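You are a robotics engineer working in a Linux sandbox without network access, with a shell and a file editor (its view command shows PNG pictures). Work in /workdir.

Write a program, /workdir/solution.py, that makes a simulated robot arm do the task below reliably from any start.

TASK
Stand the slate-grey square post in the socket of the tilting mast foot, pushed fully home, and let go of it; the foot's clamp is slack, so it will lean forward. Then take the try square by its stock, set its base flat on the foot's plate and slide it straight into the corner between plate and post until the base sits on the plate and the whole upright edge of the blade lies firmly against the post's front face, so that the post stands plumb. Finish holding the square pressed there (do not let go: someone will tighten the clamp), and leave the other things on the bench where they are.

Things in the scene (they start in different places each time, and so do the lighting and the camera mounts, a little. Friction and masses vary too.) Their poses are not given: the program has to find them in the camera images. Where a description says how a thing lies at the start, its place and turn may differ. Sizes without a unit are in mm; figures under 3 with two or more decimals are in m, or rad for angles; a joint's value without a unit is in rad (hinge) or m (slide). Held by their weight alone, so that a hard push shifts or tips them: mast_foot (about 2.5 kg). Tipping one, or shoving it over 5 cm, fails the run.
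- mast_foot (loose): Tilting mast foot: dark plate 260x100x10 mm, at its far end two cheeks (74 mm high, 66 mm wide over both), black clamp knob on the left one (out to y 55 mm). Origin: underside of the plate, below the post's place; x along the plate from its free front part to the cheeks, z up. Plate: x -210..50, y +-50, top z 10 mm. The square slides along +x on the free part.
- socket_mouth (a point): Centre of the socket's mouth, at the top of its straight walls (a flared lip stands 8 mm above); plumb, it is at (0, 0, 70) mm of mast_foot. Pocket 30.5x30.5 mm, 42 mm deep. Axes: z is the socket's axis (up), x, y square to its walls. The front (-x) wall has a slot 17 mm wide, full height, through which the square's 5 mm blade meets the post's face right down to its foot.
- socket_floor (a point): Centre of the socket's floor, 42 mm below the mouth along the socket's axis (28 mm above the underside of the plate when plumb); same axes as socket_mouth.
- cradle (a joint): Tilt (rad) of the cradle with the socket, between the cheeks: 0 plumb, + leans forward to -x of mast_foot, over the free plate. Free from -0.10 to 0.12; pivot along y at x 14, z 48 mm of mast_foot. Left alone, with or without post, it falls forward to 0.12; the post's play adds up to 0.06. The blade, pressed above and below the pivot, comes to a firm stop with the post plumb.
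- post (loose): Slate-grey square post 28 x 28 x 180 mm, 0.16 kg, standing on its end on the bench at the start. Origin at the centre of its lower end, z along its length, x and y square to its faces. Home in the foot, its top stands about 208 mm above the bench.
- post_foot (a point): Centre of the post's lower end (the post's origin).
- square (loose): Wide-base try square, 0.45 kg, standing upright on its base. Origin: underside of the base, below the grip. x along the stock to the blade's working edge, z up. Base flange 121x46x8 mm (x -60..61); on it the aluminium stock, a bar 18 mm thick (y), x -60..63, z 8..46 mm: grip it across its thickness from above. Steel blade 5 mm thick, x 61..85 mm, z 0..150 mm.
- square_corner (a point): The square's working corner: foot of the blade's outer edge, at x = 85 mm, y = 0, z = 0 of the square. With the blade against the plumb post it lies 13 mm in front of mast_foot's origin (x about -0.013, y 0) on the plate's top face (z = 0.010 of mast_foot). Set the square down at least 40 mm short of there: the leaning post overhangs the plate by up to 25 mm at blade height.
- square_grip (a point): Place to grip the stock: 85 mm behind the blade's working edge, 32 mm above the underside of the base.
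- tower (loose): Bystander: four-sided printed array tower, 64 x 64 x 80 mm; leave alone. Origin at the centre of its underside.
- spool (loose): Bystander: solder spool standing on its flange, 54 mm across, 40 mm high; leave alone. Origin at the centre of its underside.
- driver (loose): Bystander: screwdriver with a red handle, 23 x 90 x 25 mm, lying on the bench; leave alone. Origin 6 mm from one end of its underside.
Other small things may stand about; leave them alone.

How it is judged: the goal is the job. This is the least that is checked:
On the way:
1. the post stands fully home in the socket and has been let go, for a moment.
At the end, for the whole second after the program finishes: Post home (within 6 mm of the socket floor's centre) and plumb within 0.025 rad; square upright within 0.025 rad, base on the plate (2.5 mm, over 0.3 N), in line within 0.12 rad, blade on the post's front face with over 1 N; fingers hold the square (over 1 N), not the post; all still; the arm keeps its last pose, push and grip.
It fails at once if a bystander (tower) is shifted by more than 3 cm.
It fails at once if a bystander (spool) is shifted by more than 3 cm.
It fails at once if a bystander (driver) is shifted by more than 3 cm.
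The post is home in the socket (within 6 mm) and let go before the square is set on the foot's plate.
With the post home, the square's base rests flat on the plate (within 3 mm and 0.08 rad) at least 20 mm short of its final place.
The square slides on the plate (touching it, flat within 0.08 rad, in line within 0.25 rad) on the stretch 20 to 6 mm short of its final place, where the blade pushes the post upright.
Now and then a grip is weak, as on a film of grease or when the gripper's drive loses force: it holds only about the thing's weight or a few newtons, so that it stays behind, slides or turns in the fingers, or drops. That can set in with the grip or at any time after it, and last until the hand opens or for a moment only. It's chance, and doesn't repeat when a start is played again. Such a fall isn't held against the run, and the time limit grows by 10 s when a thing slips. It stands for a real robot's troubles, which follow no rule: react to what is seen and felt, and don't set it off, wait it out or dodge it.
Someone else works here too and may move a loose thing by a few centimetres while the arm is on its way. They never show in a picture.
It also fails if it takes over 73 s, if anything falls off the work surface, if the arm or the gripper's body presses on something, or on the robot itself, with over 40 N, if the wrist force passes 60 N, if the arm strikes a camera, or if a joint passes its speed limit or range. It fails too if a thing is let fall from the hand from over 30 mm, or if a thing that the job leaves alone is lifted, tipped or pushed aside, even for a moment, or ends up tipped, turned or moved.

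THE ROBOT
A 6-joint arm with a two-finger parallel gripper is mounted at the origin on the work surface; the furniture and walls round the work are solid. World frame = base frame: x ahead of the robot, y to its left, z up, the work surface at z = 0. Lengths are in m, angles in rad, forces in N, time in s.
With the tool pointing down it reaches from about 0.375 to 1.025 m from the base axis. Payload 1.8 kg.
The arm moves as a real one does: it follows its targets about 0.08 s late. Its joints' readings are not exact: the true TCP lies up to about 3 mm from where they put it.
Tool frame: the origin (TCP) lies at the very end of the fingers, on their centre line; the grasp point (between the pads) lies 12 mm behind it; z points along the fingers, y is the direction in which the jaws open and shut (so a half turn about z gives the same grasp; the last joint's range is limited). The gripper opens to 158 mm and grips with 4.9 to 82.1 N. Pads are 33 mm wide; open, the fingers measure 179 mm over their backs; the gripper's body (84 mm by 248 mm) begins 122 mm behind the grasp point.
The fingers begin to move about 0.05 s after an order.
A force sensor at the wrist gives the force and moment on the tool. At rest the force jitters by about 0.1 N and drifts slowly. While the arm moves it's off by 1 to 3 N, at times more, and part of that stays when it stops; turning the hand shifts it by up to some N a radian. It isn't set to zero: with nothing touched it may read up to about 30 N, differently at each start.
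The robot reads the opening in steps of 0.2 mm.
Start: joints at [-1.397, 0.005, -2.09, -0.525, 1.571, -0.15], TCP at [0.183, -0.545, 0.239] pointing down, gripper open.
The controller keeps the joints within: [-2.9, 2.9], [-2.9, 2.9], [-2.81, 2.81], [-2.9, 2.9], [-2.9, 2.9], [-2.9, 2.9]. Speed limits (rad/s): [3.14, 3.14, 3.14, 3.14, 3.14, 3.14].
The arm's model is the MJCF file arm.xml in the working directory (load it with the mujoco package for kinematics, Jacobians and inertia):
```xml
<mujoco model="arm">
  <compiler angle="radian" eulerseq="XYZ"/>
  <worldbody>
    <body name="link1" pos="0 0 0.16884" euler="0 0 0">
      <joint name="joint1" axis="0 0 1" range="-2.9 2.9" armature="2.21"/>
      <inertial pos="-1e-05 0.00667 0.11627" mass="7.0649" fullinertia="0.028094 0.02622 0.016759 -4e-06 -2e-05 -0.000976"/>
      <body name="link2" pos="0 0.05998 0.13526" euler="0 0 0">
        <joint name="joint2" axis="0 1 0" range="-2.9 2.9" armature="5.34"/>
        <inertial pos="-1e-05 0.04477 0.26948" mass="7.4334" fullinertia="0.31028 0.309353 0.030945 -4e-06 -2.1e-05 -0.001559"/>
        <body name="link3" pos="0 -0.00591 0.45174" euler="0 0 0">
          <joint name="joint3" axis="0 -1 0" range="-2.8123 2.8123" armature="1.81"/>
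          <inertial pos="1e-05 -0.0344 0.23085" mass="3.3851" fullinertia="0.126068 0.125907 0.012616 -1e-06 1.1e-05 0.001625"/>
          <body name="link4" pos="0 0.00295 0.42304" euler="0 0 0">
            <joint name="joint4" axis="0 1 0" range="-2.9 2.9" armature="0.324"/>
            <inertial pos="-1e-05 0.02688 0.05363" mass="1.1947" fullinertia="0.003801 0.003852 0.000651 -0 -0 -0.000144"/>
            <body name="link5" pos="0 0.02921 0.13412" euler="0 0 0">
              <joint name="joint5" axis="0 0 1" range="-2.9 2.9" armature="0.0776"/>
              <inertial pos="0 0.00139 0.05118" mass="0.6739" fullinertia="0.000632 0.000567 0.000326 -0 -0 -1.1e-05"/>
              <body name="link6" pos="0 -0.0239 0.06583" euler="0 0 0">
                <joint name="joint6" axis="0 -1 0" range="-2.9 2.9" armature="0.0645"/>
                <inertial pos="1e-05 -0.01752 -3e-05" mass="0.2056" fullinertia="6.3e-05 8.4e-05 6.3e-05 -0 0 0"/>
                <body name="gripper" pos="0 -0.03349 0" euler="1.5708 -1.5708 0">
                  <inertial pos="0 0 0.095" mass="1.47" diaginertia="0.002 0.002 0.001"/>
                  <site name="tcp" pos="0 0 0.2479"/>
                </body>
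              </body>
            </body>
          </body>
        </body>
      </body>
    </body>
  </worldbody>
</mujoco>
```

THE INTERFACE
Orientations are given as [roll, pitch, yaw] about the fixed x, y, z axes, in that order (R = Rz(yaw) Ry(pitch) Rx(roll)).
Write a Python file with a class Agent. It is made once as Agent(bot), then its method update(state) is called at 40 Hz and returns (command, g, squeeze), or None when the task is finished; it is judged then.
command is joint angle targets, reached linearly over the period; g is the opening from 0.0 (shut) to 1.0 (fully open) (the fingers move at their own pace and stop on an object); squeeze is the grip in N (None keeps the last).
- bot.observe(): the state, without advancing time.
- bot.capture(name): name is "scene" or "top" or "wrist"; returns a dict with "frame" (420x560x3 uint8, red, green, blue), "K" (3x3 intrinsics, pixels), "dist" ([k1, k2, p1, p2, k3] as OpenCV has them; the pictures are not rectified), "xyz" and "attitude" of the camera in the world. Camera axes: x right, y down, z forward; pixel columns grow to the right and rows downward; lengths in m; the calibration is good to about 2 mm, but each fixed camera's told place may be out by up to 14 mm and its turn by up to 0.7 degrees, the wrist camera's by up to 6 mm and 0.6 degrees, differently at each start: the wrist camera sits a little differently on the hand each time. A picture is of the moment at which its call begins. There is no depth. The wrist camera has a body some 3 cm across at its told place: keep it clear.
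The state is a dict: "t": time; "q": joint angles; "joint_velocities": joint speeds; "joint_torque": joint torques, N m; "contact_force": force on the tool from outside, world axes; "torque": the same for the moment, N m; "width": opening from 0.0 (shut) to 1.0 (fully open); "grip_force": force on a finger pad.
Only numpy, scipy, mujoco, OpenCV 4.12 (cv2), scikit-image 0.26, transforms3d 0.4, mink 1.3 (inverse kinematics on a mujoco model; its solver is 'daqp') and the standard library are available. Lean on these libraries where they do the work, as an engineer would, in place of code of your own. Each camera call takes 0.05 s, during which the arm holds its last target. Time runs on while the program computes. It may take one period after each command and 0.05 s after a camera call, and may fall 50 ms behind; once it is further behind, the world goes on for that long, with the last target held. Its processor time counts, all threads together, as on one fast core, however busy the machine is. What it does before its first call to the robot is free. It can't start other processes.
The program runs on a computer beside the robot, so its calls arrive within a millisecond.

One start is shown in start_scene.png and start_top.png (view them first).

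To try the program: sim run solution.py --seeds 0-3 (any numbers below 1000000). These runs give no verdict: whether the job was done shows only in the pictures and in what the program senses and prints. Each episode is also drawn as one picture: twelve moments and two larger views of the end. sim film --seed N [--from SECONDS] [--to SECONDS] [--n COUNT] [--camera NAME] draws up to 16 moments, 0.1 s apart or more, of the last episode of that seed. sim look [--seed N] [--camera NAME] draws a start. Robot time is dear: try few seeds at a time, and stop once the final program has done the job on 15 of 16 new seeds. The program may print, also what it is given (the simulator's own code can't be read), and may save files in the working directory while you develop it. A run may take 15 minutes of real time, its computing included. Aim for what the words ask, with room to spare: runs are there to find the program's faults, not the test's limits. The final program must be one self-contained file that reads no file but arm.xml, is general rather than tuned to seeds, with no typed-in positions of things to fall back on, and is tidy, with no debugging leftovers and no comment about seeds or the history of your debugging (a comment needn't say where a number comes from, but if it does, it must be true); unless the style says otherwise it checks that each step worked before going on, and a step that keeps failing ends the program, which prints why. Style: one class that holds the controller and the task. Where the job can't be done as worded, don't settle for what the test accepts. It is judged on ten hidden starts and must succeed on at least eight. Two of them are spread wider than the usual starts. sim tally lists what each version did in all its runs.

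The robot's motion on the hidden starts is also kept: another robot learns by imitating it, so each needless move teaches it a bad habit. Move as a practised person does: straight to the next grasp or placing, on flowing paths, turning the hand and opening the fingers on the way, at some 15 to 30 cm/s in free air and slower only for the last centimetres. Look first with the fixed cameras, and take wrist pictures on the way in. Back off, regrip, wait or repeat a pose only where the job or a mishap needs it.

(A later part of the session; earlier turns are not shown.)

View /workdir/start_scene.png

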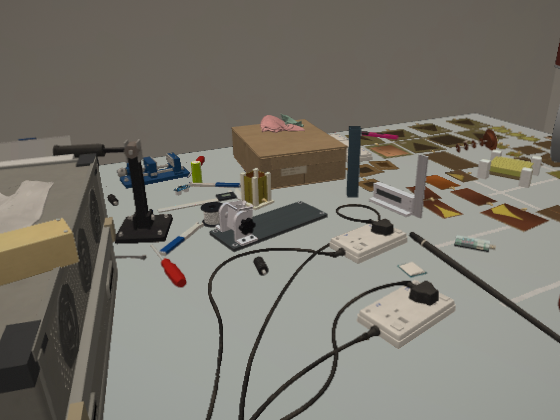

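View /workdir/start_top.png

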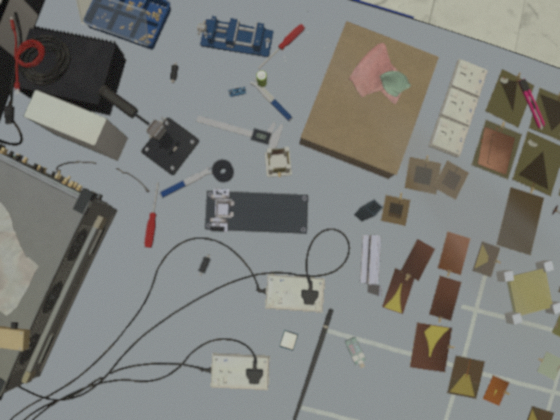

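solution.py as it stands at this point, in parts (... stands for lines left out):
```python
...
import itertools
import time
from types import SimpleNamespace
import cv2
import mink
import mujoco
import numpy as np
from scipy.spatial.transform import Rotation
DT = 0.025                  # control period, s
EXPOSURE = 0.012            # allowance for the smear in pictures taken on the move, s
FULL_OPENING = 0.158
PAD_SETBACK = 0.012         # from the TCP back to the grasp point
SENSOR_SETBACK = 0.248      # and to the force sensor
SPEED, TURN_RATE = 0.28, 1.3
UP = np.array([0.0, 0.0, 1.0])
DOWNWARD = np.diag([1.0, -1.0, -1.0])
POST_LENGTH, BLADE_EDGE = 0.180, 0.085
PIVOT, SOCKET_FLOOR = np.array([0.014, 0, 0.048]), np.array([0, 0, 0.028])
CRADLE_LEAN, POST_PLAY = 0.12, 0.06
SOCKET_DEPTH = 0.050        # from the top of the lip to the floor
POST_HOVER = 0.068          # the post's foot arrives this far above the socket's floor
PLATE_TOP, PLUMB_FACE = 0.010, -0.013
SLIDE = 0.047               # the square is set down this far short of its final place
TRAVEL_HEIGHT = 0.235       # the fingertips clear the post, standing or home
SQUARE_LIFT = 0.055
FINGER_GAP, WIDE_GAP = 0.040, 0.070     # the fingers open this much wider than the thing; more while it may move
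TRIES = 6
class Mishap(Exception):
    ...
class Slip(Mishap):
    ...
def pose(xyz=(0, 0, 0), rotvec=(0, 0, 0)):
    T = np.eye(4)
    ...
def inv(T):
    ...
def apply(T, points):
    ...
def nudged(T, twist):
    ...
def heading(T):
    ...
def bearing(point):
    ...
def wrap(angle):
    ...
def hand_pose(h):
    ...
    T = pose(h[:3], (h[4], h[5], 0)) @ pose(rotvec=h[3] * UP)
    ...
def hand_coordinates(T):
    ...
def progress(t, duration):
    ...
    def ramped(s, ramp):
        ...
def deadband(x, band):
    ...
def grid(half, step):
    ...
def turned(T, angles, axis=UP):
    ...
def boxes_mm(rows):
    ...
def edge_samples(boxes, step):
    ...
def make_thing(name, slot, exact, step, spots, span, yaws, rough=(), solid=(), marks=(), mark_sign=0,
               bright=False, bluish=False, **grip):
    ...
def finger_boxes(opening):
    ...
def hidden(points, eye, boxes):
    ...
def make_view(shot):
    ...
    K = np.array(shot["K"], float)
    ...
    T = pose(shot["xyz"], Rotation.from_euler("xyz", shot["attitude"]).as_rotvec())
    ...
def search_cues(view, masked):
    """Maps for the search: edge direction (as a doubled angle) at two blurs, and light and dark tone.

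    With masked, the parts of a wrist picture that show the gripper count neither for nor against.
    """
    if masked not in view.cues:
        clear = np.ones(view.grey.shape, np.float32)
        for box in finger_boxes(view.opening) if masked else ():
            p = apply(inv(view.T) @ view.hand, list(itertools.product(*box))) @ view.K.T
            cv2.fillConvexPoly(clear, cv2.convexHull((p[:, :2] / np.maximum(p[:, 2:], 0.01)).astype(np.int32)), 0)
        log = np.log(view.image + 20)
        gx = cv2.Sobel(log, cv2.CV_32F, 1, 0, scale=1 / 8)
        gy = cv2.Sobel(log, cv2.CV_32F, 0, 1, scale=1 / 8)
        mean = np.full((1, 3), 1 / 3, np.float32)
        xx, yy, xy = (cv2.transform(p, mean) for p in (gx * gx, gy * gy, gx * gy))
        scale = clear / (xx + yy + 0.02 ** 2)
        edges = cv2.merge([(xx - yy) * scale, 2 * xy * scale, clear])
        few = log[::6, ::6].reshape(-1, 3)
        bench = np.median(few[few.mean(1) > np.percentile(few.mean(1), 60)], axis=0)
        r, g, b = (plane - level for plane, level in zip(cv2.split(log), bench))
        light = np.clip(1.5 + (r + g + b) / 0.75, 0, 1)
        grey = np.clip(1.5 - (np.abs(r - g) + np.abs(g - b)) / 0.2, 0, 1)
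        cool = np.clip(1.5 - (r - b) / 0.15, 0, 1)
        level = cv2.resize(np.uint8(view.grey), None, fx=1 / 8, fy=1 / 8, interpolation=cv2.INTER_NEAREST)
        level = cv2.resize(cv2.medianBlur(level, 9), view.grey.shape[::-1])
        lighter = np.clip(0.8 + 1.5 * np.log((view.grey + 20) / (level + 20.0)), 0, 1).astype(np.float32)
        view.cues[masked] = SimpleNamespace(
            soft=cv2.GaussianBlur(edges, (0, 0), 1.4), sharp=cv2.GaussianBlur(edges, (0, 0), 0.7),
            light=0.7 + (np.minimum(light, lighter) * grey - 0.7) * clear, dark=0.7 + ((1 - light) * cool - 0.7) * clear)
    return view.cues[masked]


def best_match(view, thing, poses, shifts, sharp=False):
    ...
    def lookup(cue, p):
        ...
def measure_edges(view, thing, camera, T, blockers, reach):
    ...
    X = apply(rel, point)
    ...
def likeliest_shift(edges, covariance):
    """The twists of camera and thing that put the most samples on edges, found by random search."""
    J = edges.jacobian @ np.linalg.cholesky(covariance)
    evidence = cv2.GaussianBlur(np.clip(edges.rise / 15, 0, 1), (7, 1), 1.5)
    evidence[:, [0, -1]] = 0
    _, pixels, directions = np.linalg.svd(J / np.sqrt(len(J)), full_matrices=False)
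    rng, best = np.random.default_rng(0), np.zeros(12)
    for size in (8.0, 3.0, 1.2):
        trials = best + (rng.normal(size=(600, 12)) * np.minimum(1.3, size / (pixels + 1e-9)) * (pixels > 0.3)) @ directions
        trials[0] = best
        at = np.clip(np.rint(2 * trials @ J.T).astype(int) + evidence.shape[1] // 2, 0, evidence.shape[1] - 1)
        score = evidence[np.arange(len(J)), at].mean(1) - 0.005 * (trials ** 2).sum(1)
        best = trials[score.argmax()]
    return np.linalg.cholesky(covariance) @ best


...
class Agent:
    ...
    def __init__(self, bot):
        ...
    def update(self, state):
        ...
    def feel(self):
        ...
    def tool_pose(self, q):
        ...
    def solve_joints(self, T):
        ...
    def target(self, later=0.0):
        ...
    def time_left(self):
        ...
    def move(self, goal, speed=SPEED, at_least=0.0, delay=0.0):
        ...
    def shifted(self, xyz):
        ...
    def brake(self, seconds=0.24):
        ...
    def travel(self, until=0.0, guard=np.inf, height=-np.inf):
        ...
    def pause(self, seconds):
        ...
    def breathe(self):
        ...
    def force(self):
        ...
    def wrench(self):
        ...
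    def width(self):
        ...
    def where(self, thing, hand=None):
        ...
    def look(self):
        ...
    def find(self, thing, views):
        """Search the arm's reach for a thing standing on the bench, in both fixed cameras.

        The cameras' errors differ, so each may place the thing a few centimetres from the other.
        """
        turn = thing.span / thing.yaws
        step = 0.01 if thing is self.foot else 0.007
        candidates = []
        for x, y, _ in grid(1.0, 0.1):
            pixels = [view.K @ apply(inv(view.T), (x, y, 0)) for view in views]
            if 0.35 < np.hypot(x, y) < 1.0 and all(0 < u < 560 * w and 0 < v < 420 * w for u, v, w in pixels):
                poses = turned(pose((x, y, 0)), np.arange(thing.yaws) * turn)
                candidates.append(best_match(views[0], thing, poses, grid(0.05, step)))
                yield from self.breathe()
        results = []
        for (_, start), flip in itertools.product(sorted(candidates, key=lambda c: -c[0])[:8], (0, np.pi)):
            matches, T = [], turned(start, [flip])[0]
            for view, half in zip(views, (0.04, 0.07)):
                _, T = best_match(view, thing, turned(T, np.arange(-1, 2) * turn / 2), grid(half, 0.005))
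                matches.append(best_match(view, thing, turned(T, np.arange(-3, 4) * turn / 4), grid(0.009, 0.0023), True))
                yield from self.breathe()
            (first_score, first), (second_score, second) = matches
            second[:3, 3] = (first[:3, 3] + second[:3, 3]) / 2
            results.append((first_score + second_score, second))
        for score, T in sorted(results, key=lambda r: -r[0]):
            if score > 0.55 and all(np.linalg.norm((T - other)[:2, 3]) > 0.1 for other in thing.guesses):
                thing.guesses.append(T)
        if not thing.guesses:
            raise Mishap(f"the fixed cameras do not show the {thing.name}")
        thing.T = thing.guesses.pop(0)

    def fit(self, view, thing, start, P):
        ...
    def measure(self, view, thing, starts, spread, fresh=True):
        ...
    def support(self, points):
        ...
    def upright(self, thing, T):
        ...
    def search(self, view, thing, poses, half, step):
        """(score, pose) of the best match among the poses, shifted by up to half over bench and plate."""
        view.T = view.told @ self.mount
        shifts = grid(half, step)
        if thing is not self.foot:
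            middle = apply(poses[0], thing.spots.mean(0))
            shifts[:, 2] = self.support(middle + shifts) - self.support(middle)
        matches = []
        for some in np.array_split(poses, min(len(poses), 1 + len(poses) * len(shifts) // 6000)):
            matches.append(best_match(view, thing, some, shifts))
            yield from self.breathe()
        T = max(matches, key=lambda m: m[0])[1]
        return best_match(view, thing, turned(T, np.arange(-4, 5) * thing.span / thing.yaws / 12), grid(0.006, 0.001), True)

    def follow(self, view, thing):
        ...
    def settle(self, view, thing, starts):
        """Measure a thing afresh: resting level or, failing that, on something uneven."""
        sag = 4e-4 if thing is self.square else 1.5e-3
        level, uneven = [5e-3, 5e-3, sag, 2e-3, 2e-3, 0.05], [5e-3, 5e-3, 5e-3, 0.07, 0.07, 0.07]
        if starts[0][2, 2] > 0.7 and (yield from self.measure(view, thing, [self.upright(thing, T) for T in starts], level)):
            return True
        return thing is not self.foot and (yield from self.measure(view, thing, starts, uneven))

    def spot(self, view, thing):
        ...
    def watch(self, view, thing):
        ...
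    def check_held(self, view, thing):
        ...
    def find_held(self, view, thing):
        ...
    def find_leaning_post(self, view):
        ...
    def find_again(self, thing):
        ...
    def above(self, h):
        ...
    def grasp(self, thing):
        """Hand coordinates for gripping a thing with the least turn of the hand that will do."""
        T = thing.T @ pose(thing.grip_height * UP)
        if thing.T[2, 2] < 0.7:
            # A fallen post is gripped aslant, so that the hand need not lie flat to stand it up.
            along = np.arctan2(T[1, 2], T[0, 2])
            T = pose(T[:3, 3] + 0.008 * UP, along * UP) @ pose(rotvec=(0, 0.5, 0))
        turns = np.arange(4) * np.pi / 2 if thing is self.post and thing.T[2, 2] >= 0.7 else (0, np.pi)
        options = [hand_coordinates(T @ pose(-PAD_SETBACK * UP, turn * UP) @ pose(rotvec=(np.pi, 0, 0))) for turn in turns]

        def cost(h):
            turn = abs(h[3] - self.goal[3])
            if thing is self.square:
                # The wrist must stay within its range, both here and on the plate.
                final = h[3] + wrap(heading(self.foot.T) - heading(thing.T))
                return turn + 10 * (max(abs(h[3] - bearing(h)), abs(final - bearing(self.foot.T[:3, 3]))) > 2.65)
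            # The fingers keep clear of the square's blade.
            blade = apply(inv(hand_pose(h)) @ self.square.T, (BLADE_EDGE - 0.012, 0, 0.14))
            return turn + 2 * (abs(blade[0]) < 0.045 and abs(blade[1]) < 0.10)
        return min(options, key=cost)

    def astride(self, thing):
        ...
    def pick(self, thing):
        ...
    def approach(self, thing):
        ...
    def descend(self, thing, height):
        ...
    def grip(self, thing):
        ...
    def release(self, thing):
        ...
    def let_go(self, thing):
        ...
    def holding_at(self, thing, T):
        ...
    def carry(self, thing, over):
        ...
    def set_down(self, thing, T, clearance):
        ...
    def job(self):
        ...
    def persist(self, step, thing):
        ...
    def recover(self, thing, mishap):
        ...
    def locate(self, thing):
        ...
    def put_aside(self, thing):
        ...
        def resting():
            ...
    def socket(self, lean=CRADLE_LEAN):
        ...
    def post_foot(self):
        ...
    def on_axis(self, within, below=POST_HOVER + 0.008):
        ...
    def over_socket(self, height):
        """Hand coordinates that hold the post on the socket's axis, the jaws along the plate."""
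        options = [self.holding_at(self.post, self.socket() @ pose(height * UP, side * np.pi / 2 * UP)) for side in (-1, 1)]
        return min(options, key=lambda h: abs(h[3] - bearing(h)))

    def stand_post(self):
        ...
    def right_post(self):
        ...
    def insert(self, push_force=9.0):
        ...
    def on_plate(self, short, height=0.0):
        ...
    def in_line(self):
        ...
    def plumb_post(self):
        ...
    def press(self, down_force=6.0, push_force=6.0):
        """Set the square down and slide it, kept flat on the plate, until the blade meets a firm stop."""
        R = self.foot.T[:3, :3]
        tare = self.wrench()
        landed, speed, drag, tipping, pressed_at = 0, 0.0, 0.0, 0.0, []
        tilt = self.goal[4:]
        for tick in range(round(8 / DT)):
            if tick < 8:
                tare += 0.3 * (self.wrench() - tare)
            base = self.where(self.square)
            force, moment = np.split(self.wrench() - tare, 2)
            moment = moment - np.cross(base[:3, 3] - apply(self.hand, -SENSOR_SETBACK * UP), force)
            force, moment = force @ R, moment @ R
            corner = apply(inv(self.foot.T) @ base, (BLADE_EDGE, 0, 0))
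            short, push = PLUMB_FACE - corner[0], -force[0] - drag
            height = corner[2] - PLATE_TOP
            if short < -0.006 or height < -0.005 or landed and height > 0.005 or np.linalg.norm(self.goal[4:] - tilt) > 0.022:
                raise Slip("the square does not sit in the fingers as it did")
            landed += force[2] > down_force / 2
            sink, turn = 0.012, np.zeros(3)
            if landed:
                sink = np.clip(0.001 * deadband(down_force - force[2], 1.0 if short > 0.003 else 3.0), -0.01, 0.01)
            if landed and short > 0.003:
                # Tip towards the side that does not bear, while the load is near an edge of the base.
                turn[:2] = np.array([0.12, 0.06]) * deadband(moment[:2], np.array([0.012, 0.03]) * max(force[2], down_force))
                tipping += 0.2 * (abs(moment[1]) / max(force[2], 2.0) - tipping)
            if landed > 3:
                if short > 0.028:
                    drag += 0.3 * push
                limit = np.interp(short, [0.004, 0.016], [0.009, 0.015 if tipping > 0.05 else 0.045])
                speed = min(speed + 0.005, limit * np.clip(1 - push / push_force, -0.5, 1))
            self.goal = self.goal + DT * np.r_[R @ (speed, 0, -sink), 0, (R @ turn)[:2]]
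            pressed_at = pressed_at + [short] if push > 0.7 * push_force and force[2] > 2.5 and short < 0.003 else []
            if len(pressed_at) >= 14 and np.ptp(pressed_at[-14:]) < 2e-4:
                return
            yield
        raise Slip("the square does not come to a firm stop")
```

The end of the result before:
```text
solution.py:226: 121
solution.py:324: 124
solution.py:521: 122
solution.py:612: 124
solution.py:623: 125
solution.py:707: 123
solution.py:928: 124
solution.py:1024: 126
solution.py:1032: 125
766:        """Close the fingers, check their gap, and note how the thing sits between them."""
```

```bash
cd /workdir && cat > /tmp/e.py <<'P'
exec(open('dev/ed.py').read())
rep('''light=0.7 + (np.minimum(light, lighter) * grey - 0.7) * clear, dark''','''light=0.7 + (np.minimum(light, lighter) * grey - 0.7) * clear,
            dark''')
rep('''        trials = best + (rng.normal(size=(600, 12)) * np.minimum(1.3, size / (pixels + 1e-9)) * (pixels > 0.3)) @ directions
''','''        spread = np.minimum(1.3, size / (pixels + 1e-9)) * (pixels > 0.3)
        trials = best + (rng.normal(size=(600, 12)) * spread) @ directions
''')
rep('''                matches.append(best_match(view, thing, turned(T, np.arange(-3, 4) * turn / 4), grid(0.009, 0.0023), True))
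''','''                poses = turned(T, np.arange(-3, 4) * turn / 4)
                matches.append(best_match(view, thing, poses, grid(0.009, 0.0023), sharp=True))
''')
rep('''        T = max(matches, key=lambda m: m[0])[1]
        return best_match(view, thing, turned(T, np.arange(-4, 5) * thing.span / thing.yaws / 12), grid(0.006, 0.001), True)
''','''        poses = turned(max(matches, key=lambda m: m[0])[1], np.arange(-4, 5) * thing.span / thing.yaws / 12)
        return best_match(view, thing, poses, grid(0.006, 0.001), sharp=True)
''')
rep('''        if starts[0][2, 2] > 0.7 and (yield from self.measure(view, thing, [self.upright(thing, T) for T in starts], level)):
''','''        standing = [self.upright(thing, T) for T in starts]
        if starts[0][2, 2] > 0.7 and (yield from self.measure(view, thing, standing, level)):
''')
rep('''        options = [hand_coordinates(T @ pose(-PAD_SETBACK * UP, turn * UP) @ pose(rotvec=(np.pi, 0, 0))) for turn in turns]
''','''        options = [hand_coordinates(T @ pose(-PAD_SETBACK * UP, turn * UP) @ pose(rotvec=(np.pi, 0, 0)))
                   for turn in turns]
''')
rep('''        options = [self.holding_at(self.post, self.socket() @ pose(height * UP, side * np.pi / 2 * UP)) for side in (-1, 1)]
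''','''        options = [self.holding_at(self.post, self.socket() @ pose(height * UP, side * np.pi / 2 * UP))
                   for side in (-1, 1)]
''')
rep('''            if short < -0.006 or height < -0.005 or landed and height > 0.005 or np.linalg.norm(self.goal[4:] - tilt) > 0.022:
''','''            askew = np.linalg.norm(self.goal[4:] - tilt) > 0.022
            if askew or short < -0.006 or height < -0.005 or (landed and height > 0.005):
''')
rep('''                turn[:2] = np.array([0.12, 0.06]) * deadband(moment[:2], np.array([0.012, 0.03]) * max(force[2], down_force))
''','''                harmless = np.array([0.012, 0.03]) * max(force[2], down_force)
                turn[:2] = np.array([0.12, 0.06]) * deadband(moment[:2], harmless)
''')
save()
P
python /tmp/e.py; awk 'length>120{print FILENAME":"FNR": "length}' solution.py
python - <<'P'
import ast,re
s=open('/workdir/solution.py').read();t=ast.parse(s)
names=set(re.findall(r'\b[A-Za-z_]\w+\b',s))
print([n for n in names if len(re.findall(r'\b'+n+r'\b',s))==1 and (re.search(r'def '+n+r'\b',s) or re.search(r'\b'+n+r'\b(, \w+)* = ',s))])
P
sim run solution.py --seeds 100-103
```

```text
['__init__']
seed 100: ran (20.42 s)
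  peaks (forces smoothed over 0.04 s; joint_speed as a share of its limit): {'wrist_N': 10.74, 'joint_speed': 0.32}
  printed:
    Done: the square is held against the post, ready for the clamp.
seed 101: ran (21.07 s)
  peaks (forces smoothed over 0.04 s; joint_speed as a share of its limit): {'wrist_N': 9.68, 'joint_speed': 0.33}
  printed:
    Done: the square is held against the post, ready for the clamp.
seed 102: ran (21.05 s)
  peaks (forces smoothed over 0.04 s; joint_speed as a share of its limit): {'wrist_N': 9.9, 'joint_speed': 0.32}; upsets: ['post was moved 26 mm at 2.7 s']
  printed:
    Done: the square is held against the post, ready for the clamp.
seed 103: ran (20.95 s)
  peaks (forces smoothed over 0.04 s; joint_speed as a share of its limit): {'wrist_N': 9.55, 'joint_speed': 0.4}; upsets: ['post was moved 18 mm at 2.8 s']
  printed:
    Done: the square is held against the post, ready for the clamp.
seed 100 drawn, picture: /workdir/pics/film_45_100.png
seed 101 drawn, picture: /workdir/pics/film_45_101.png
seed 102 drawn, picture: /workdir/pics/film_45_102.png
seed 103 drawn, picture: /workdir/pics/film_45_103.png
4 run
```

View /workdir/pics/film_45_100.png

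View /workdir/pics/film_45_103.png

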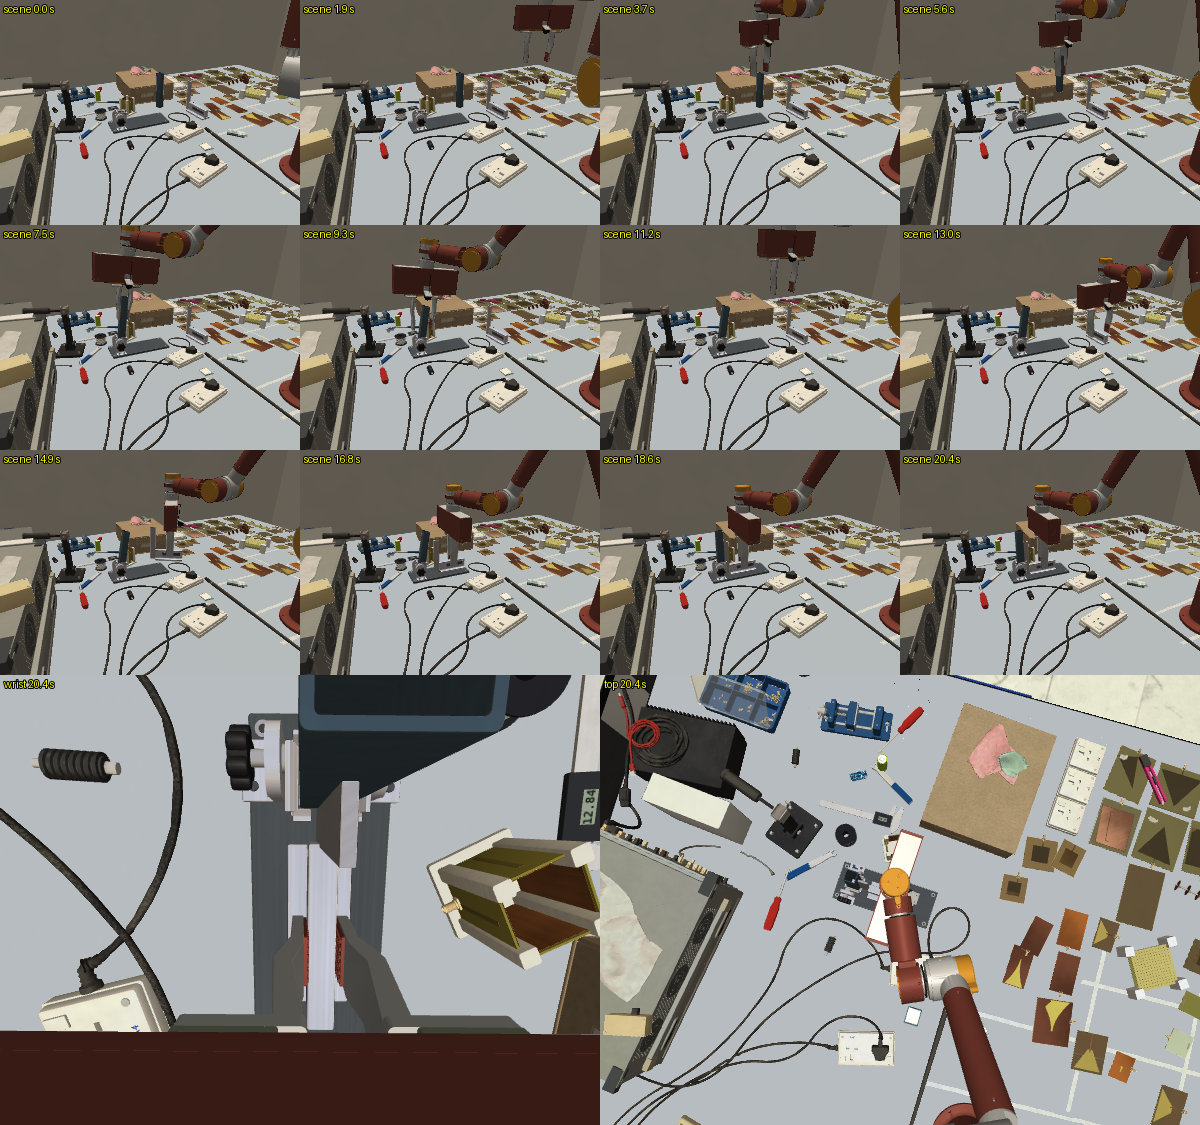

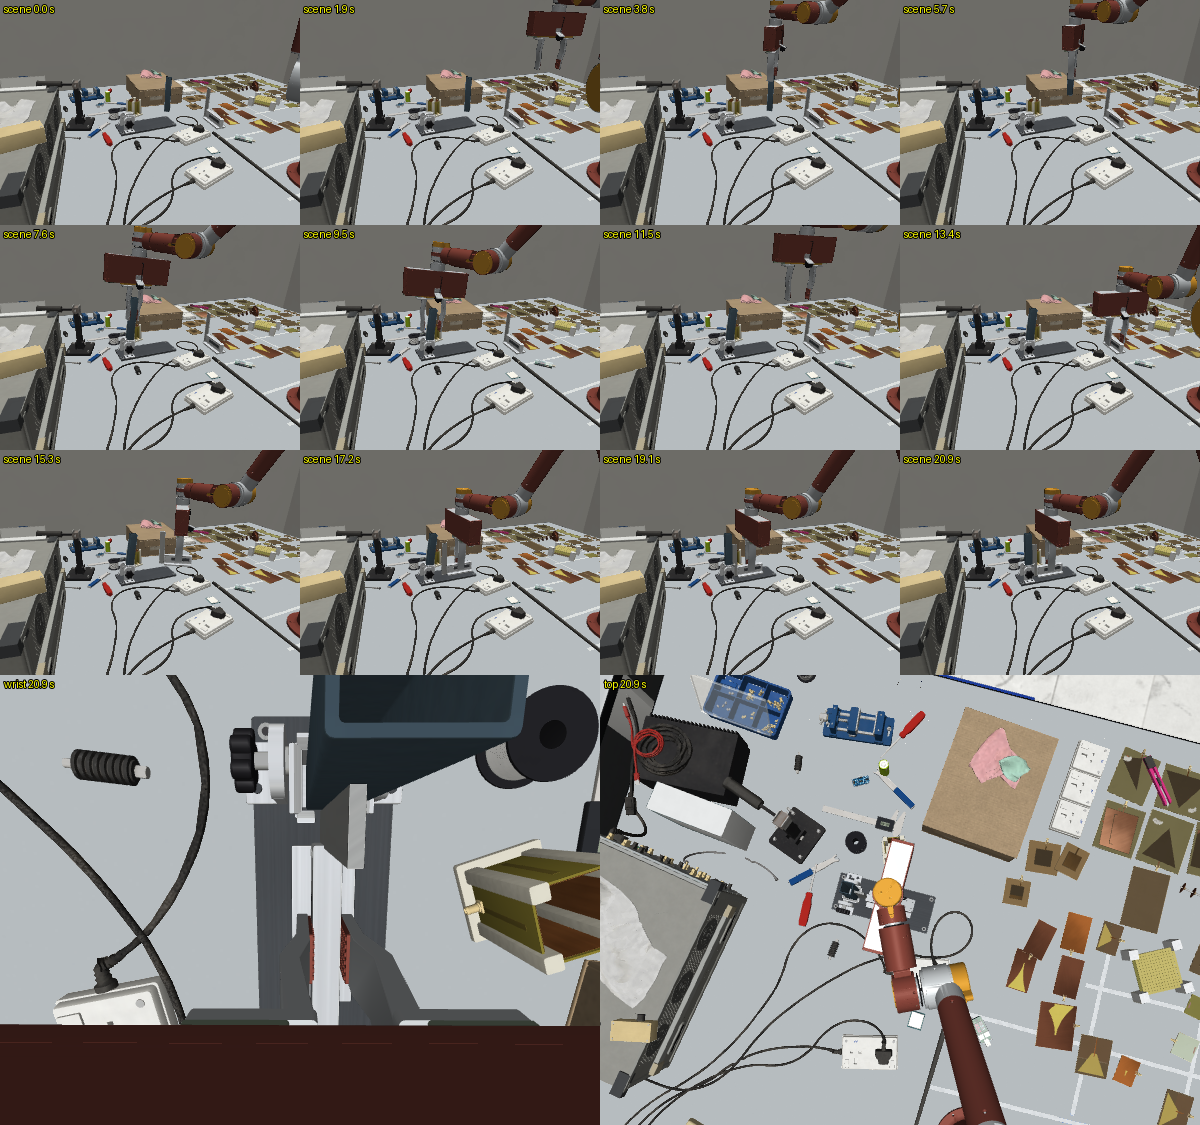

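```bash
cd /workdir && sim run solution.py --seeds 104-109 | sed 's/(forces smoothed.*limit)//'
```

```text
seed 104: ran (23.65 s)
  peaks : {'wrist_N': 10.97, 'joint_speed': 0.34}
  printed:
    16.4 s: the square has shifted in the fingers
    Done: the square is held against the post, ready for the clamp.
seed 105: ran (37.9 s)
  peaks : {'wrist_N': 11.64, 'joint_speed': 0.56}; upsets: ['post was moved 29 mm at 3.8 s']
  printed:
    5.8 s: the post has shifted in the fingers
    25.1 s: the post slides in the fingers
    Done: the square is held against the post, ready for the clamp.
seed 106: ran (20.37 s)
  peaks : {'wrist_N': 10.58, 'joint_speed': 0.51}
  printed:
    Done: the square is held against the post, ready for the clamp.
seed 107: ran (20.65 s)
  peaks : {'wrist_N': 10.26, 'joint_speed': 0.53}
  printed:
    Done: the square is held against the post, ready for the clamp.
seed 108: ran (21.05 s)
  peaks : {'wrist_N': 9.94, 'joint_speed': 0.32}; upsets: ['post was moved 27 mm at 2.7 s']
  printed:
    Done: the square is held against the post, ready for the clamp.
seed 109: ran (20.67 s)
  peaks : {'wrist_N': 10.6, 'joint_speed': 0.34}
  printed:
    Done: the square is held against the post, ready for the clamp.
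seed 104 drawn, picture: /workdir/pics/film_51_104.png
seed 105 drawn, picture: /workdir/pics/film_51_105.png
seed 106 drawn, picture: /workdir/pics/film_51_106.png
seed 107 drawn, picture: /workdir/pics/film_51_107.png
seed 108 drawn, picture: /workdir/pics/film_51_108.png
seed 109 drawn, picture: /workdir/pics/film_51_109.png
6 run
```

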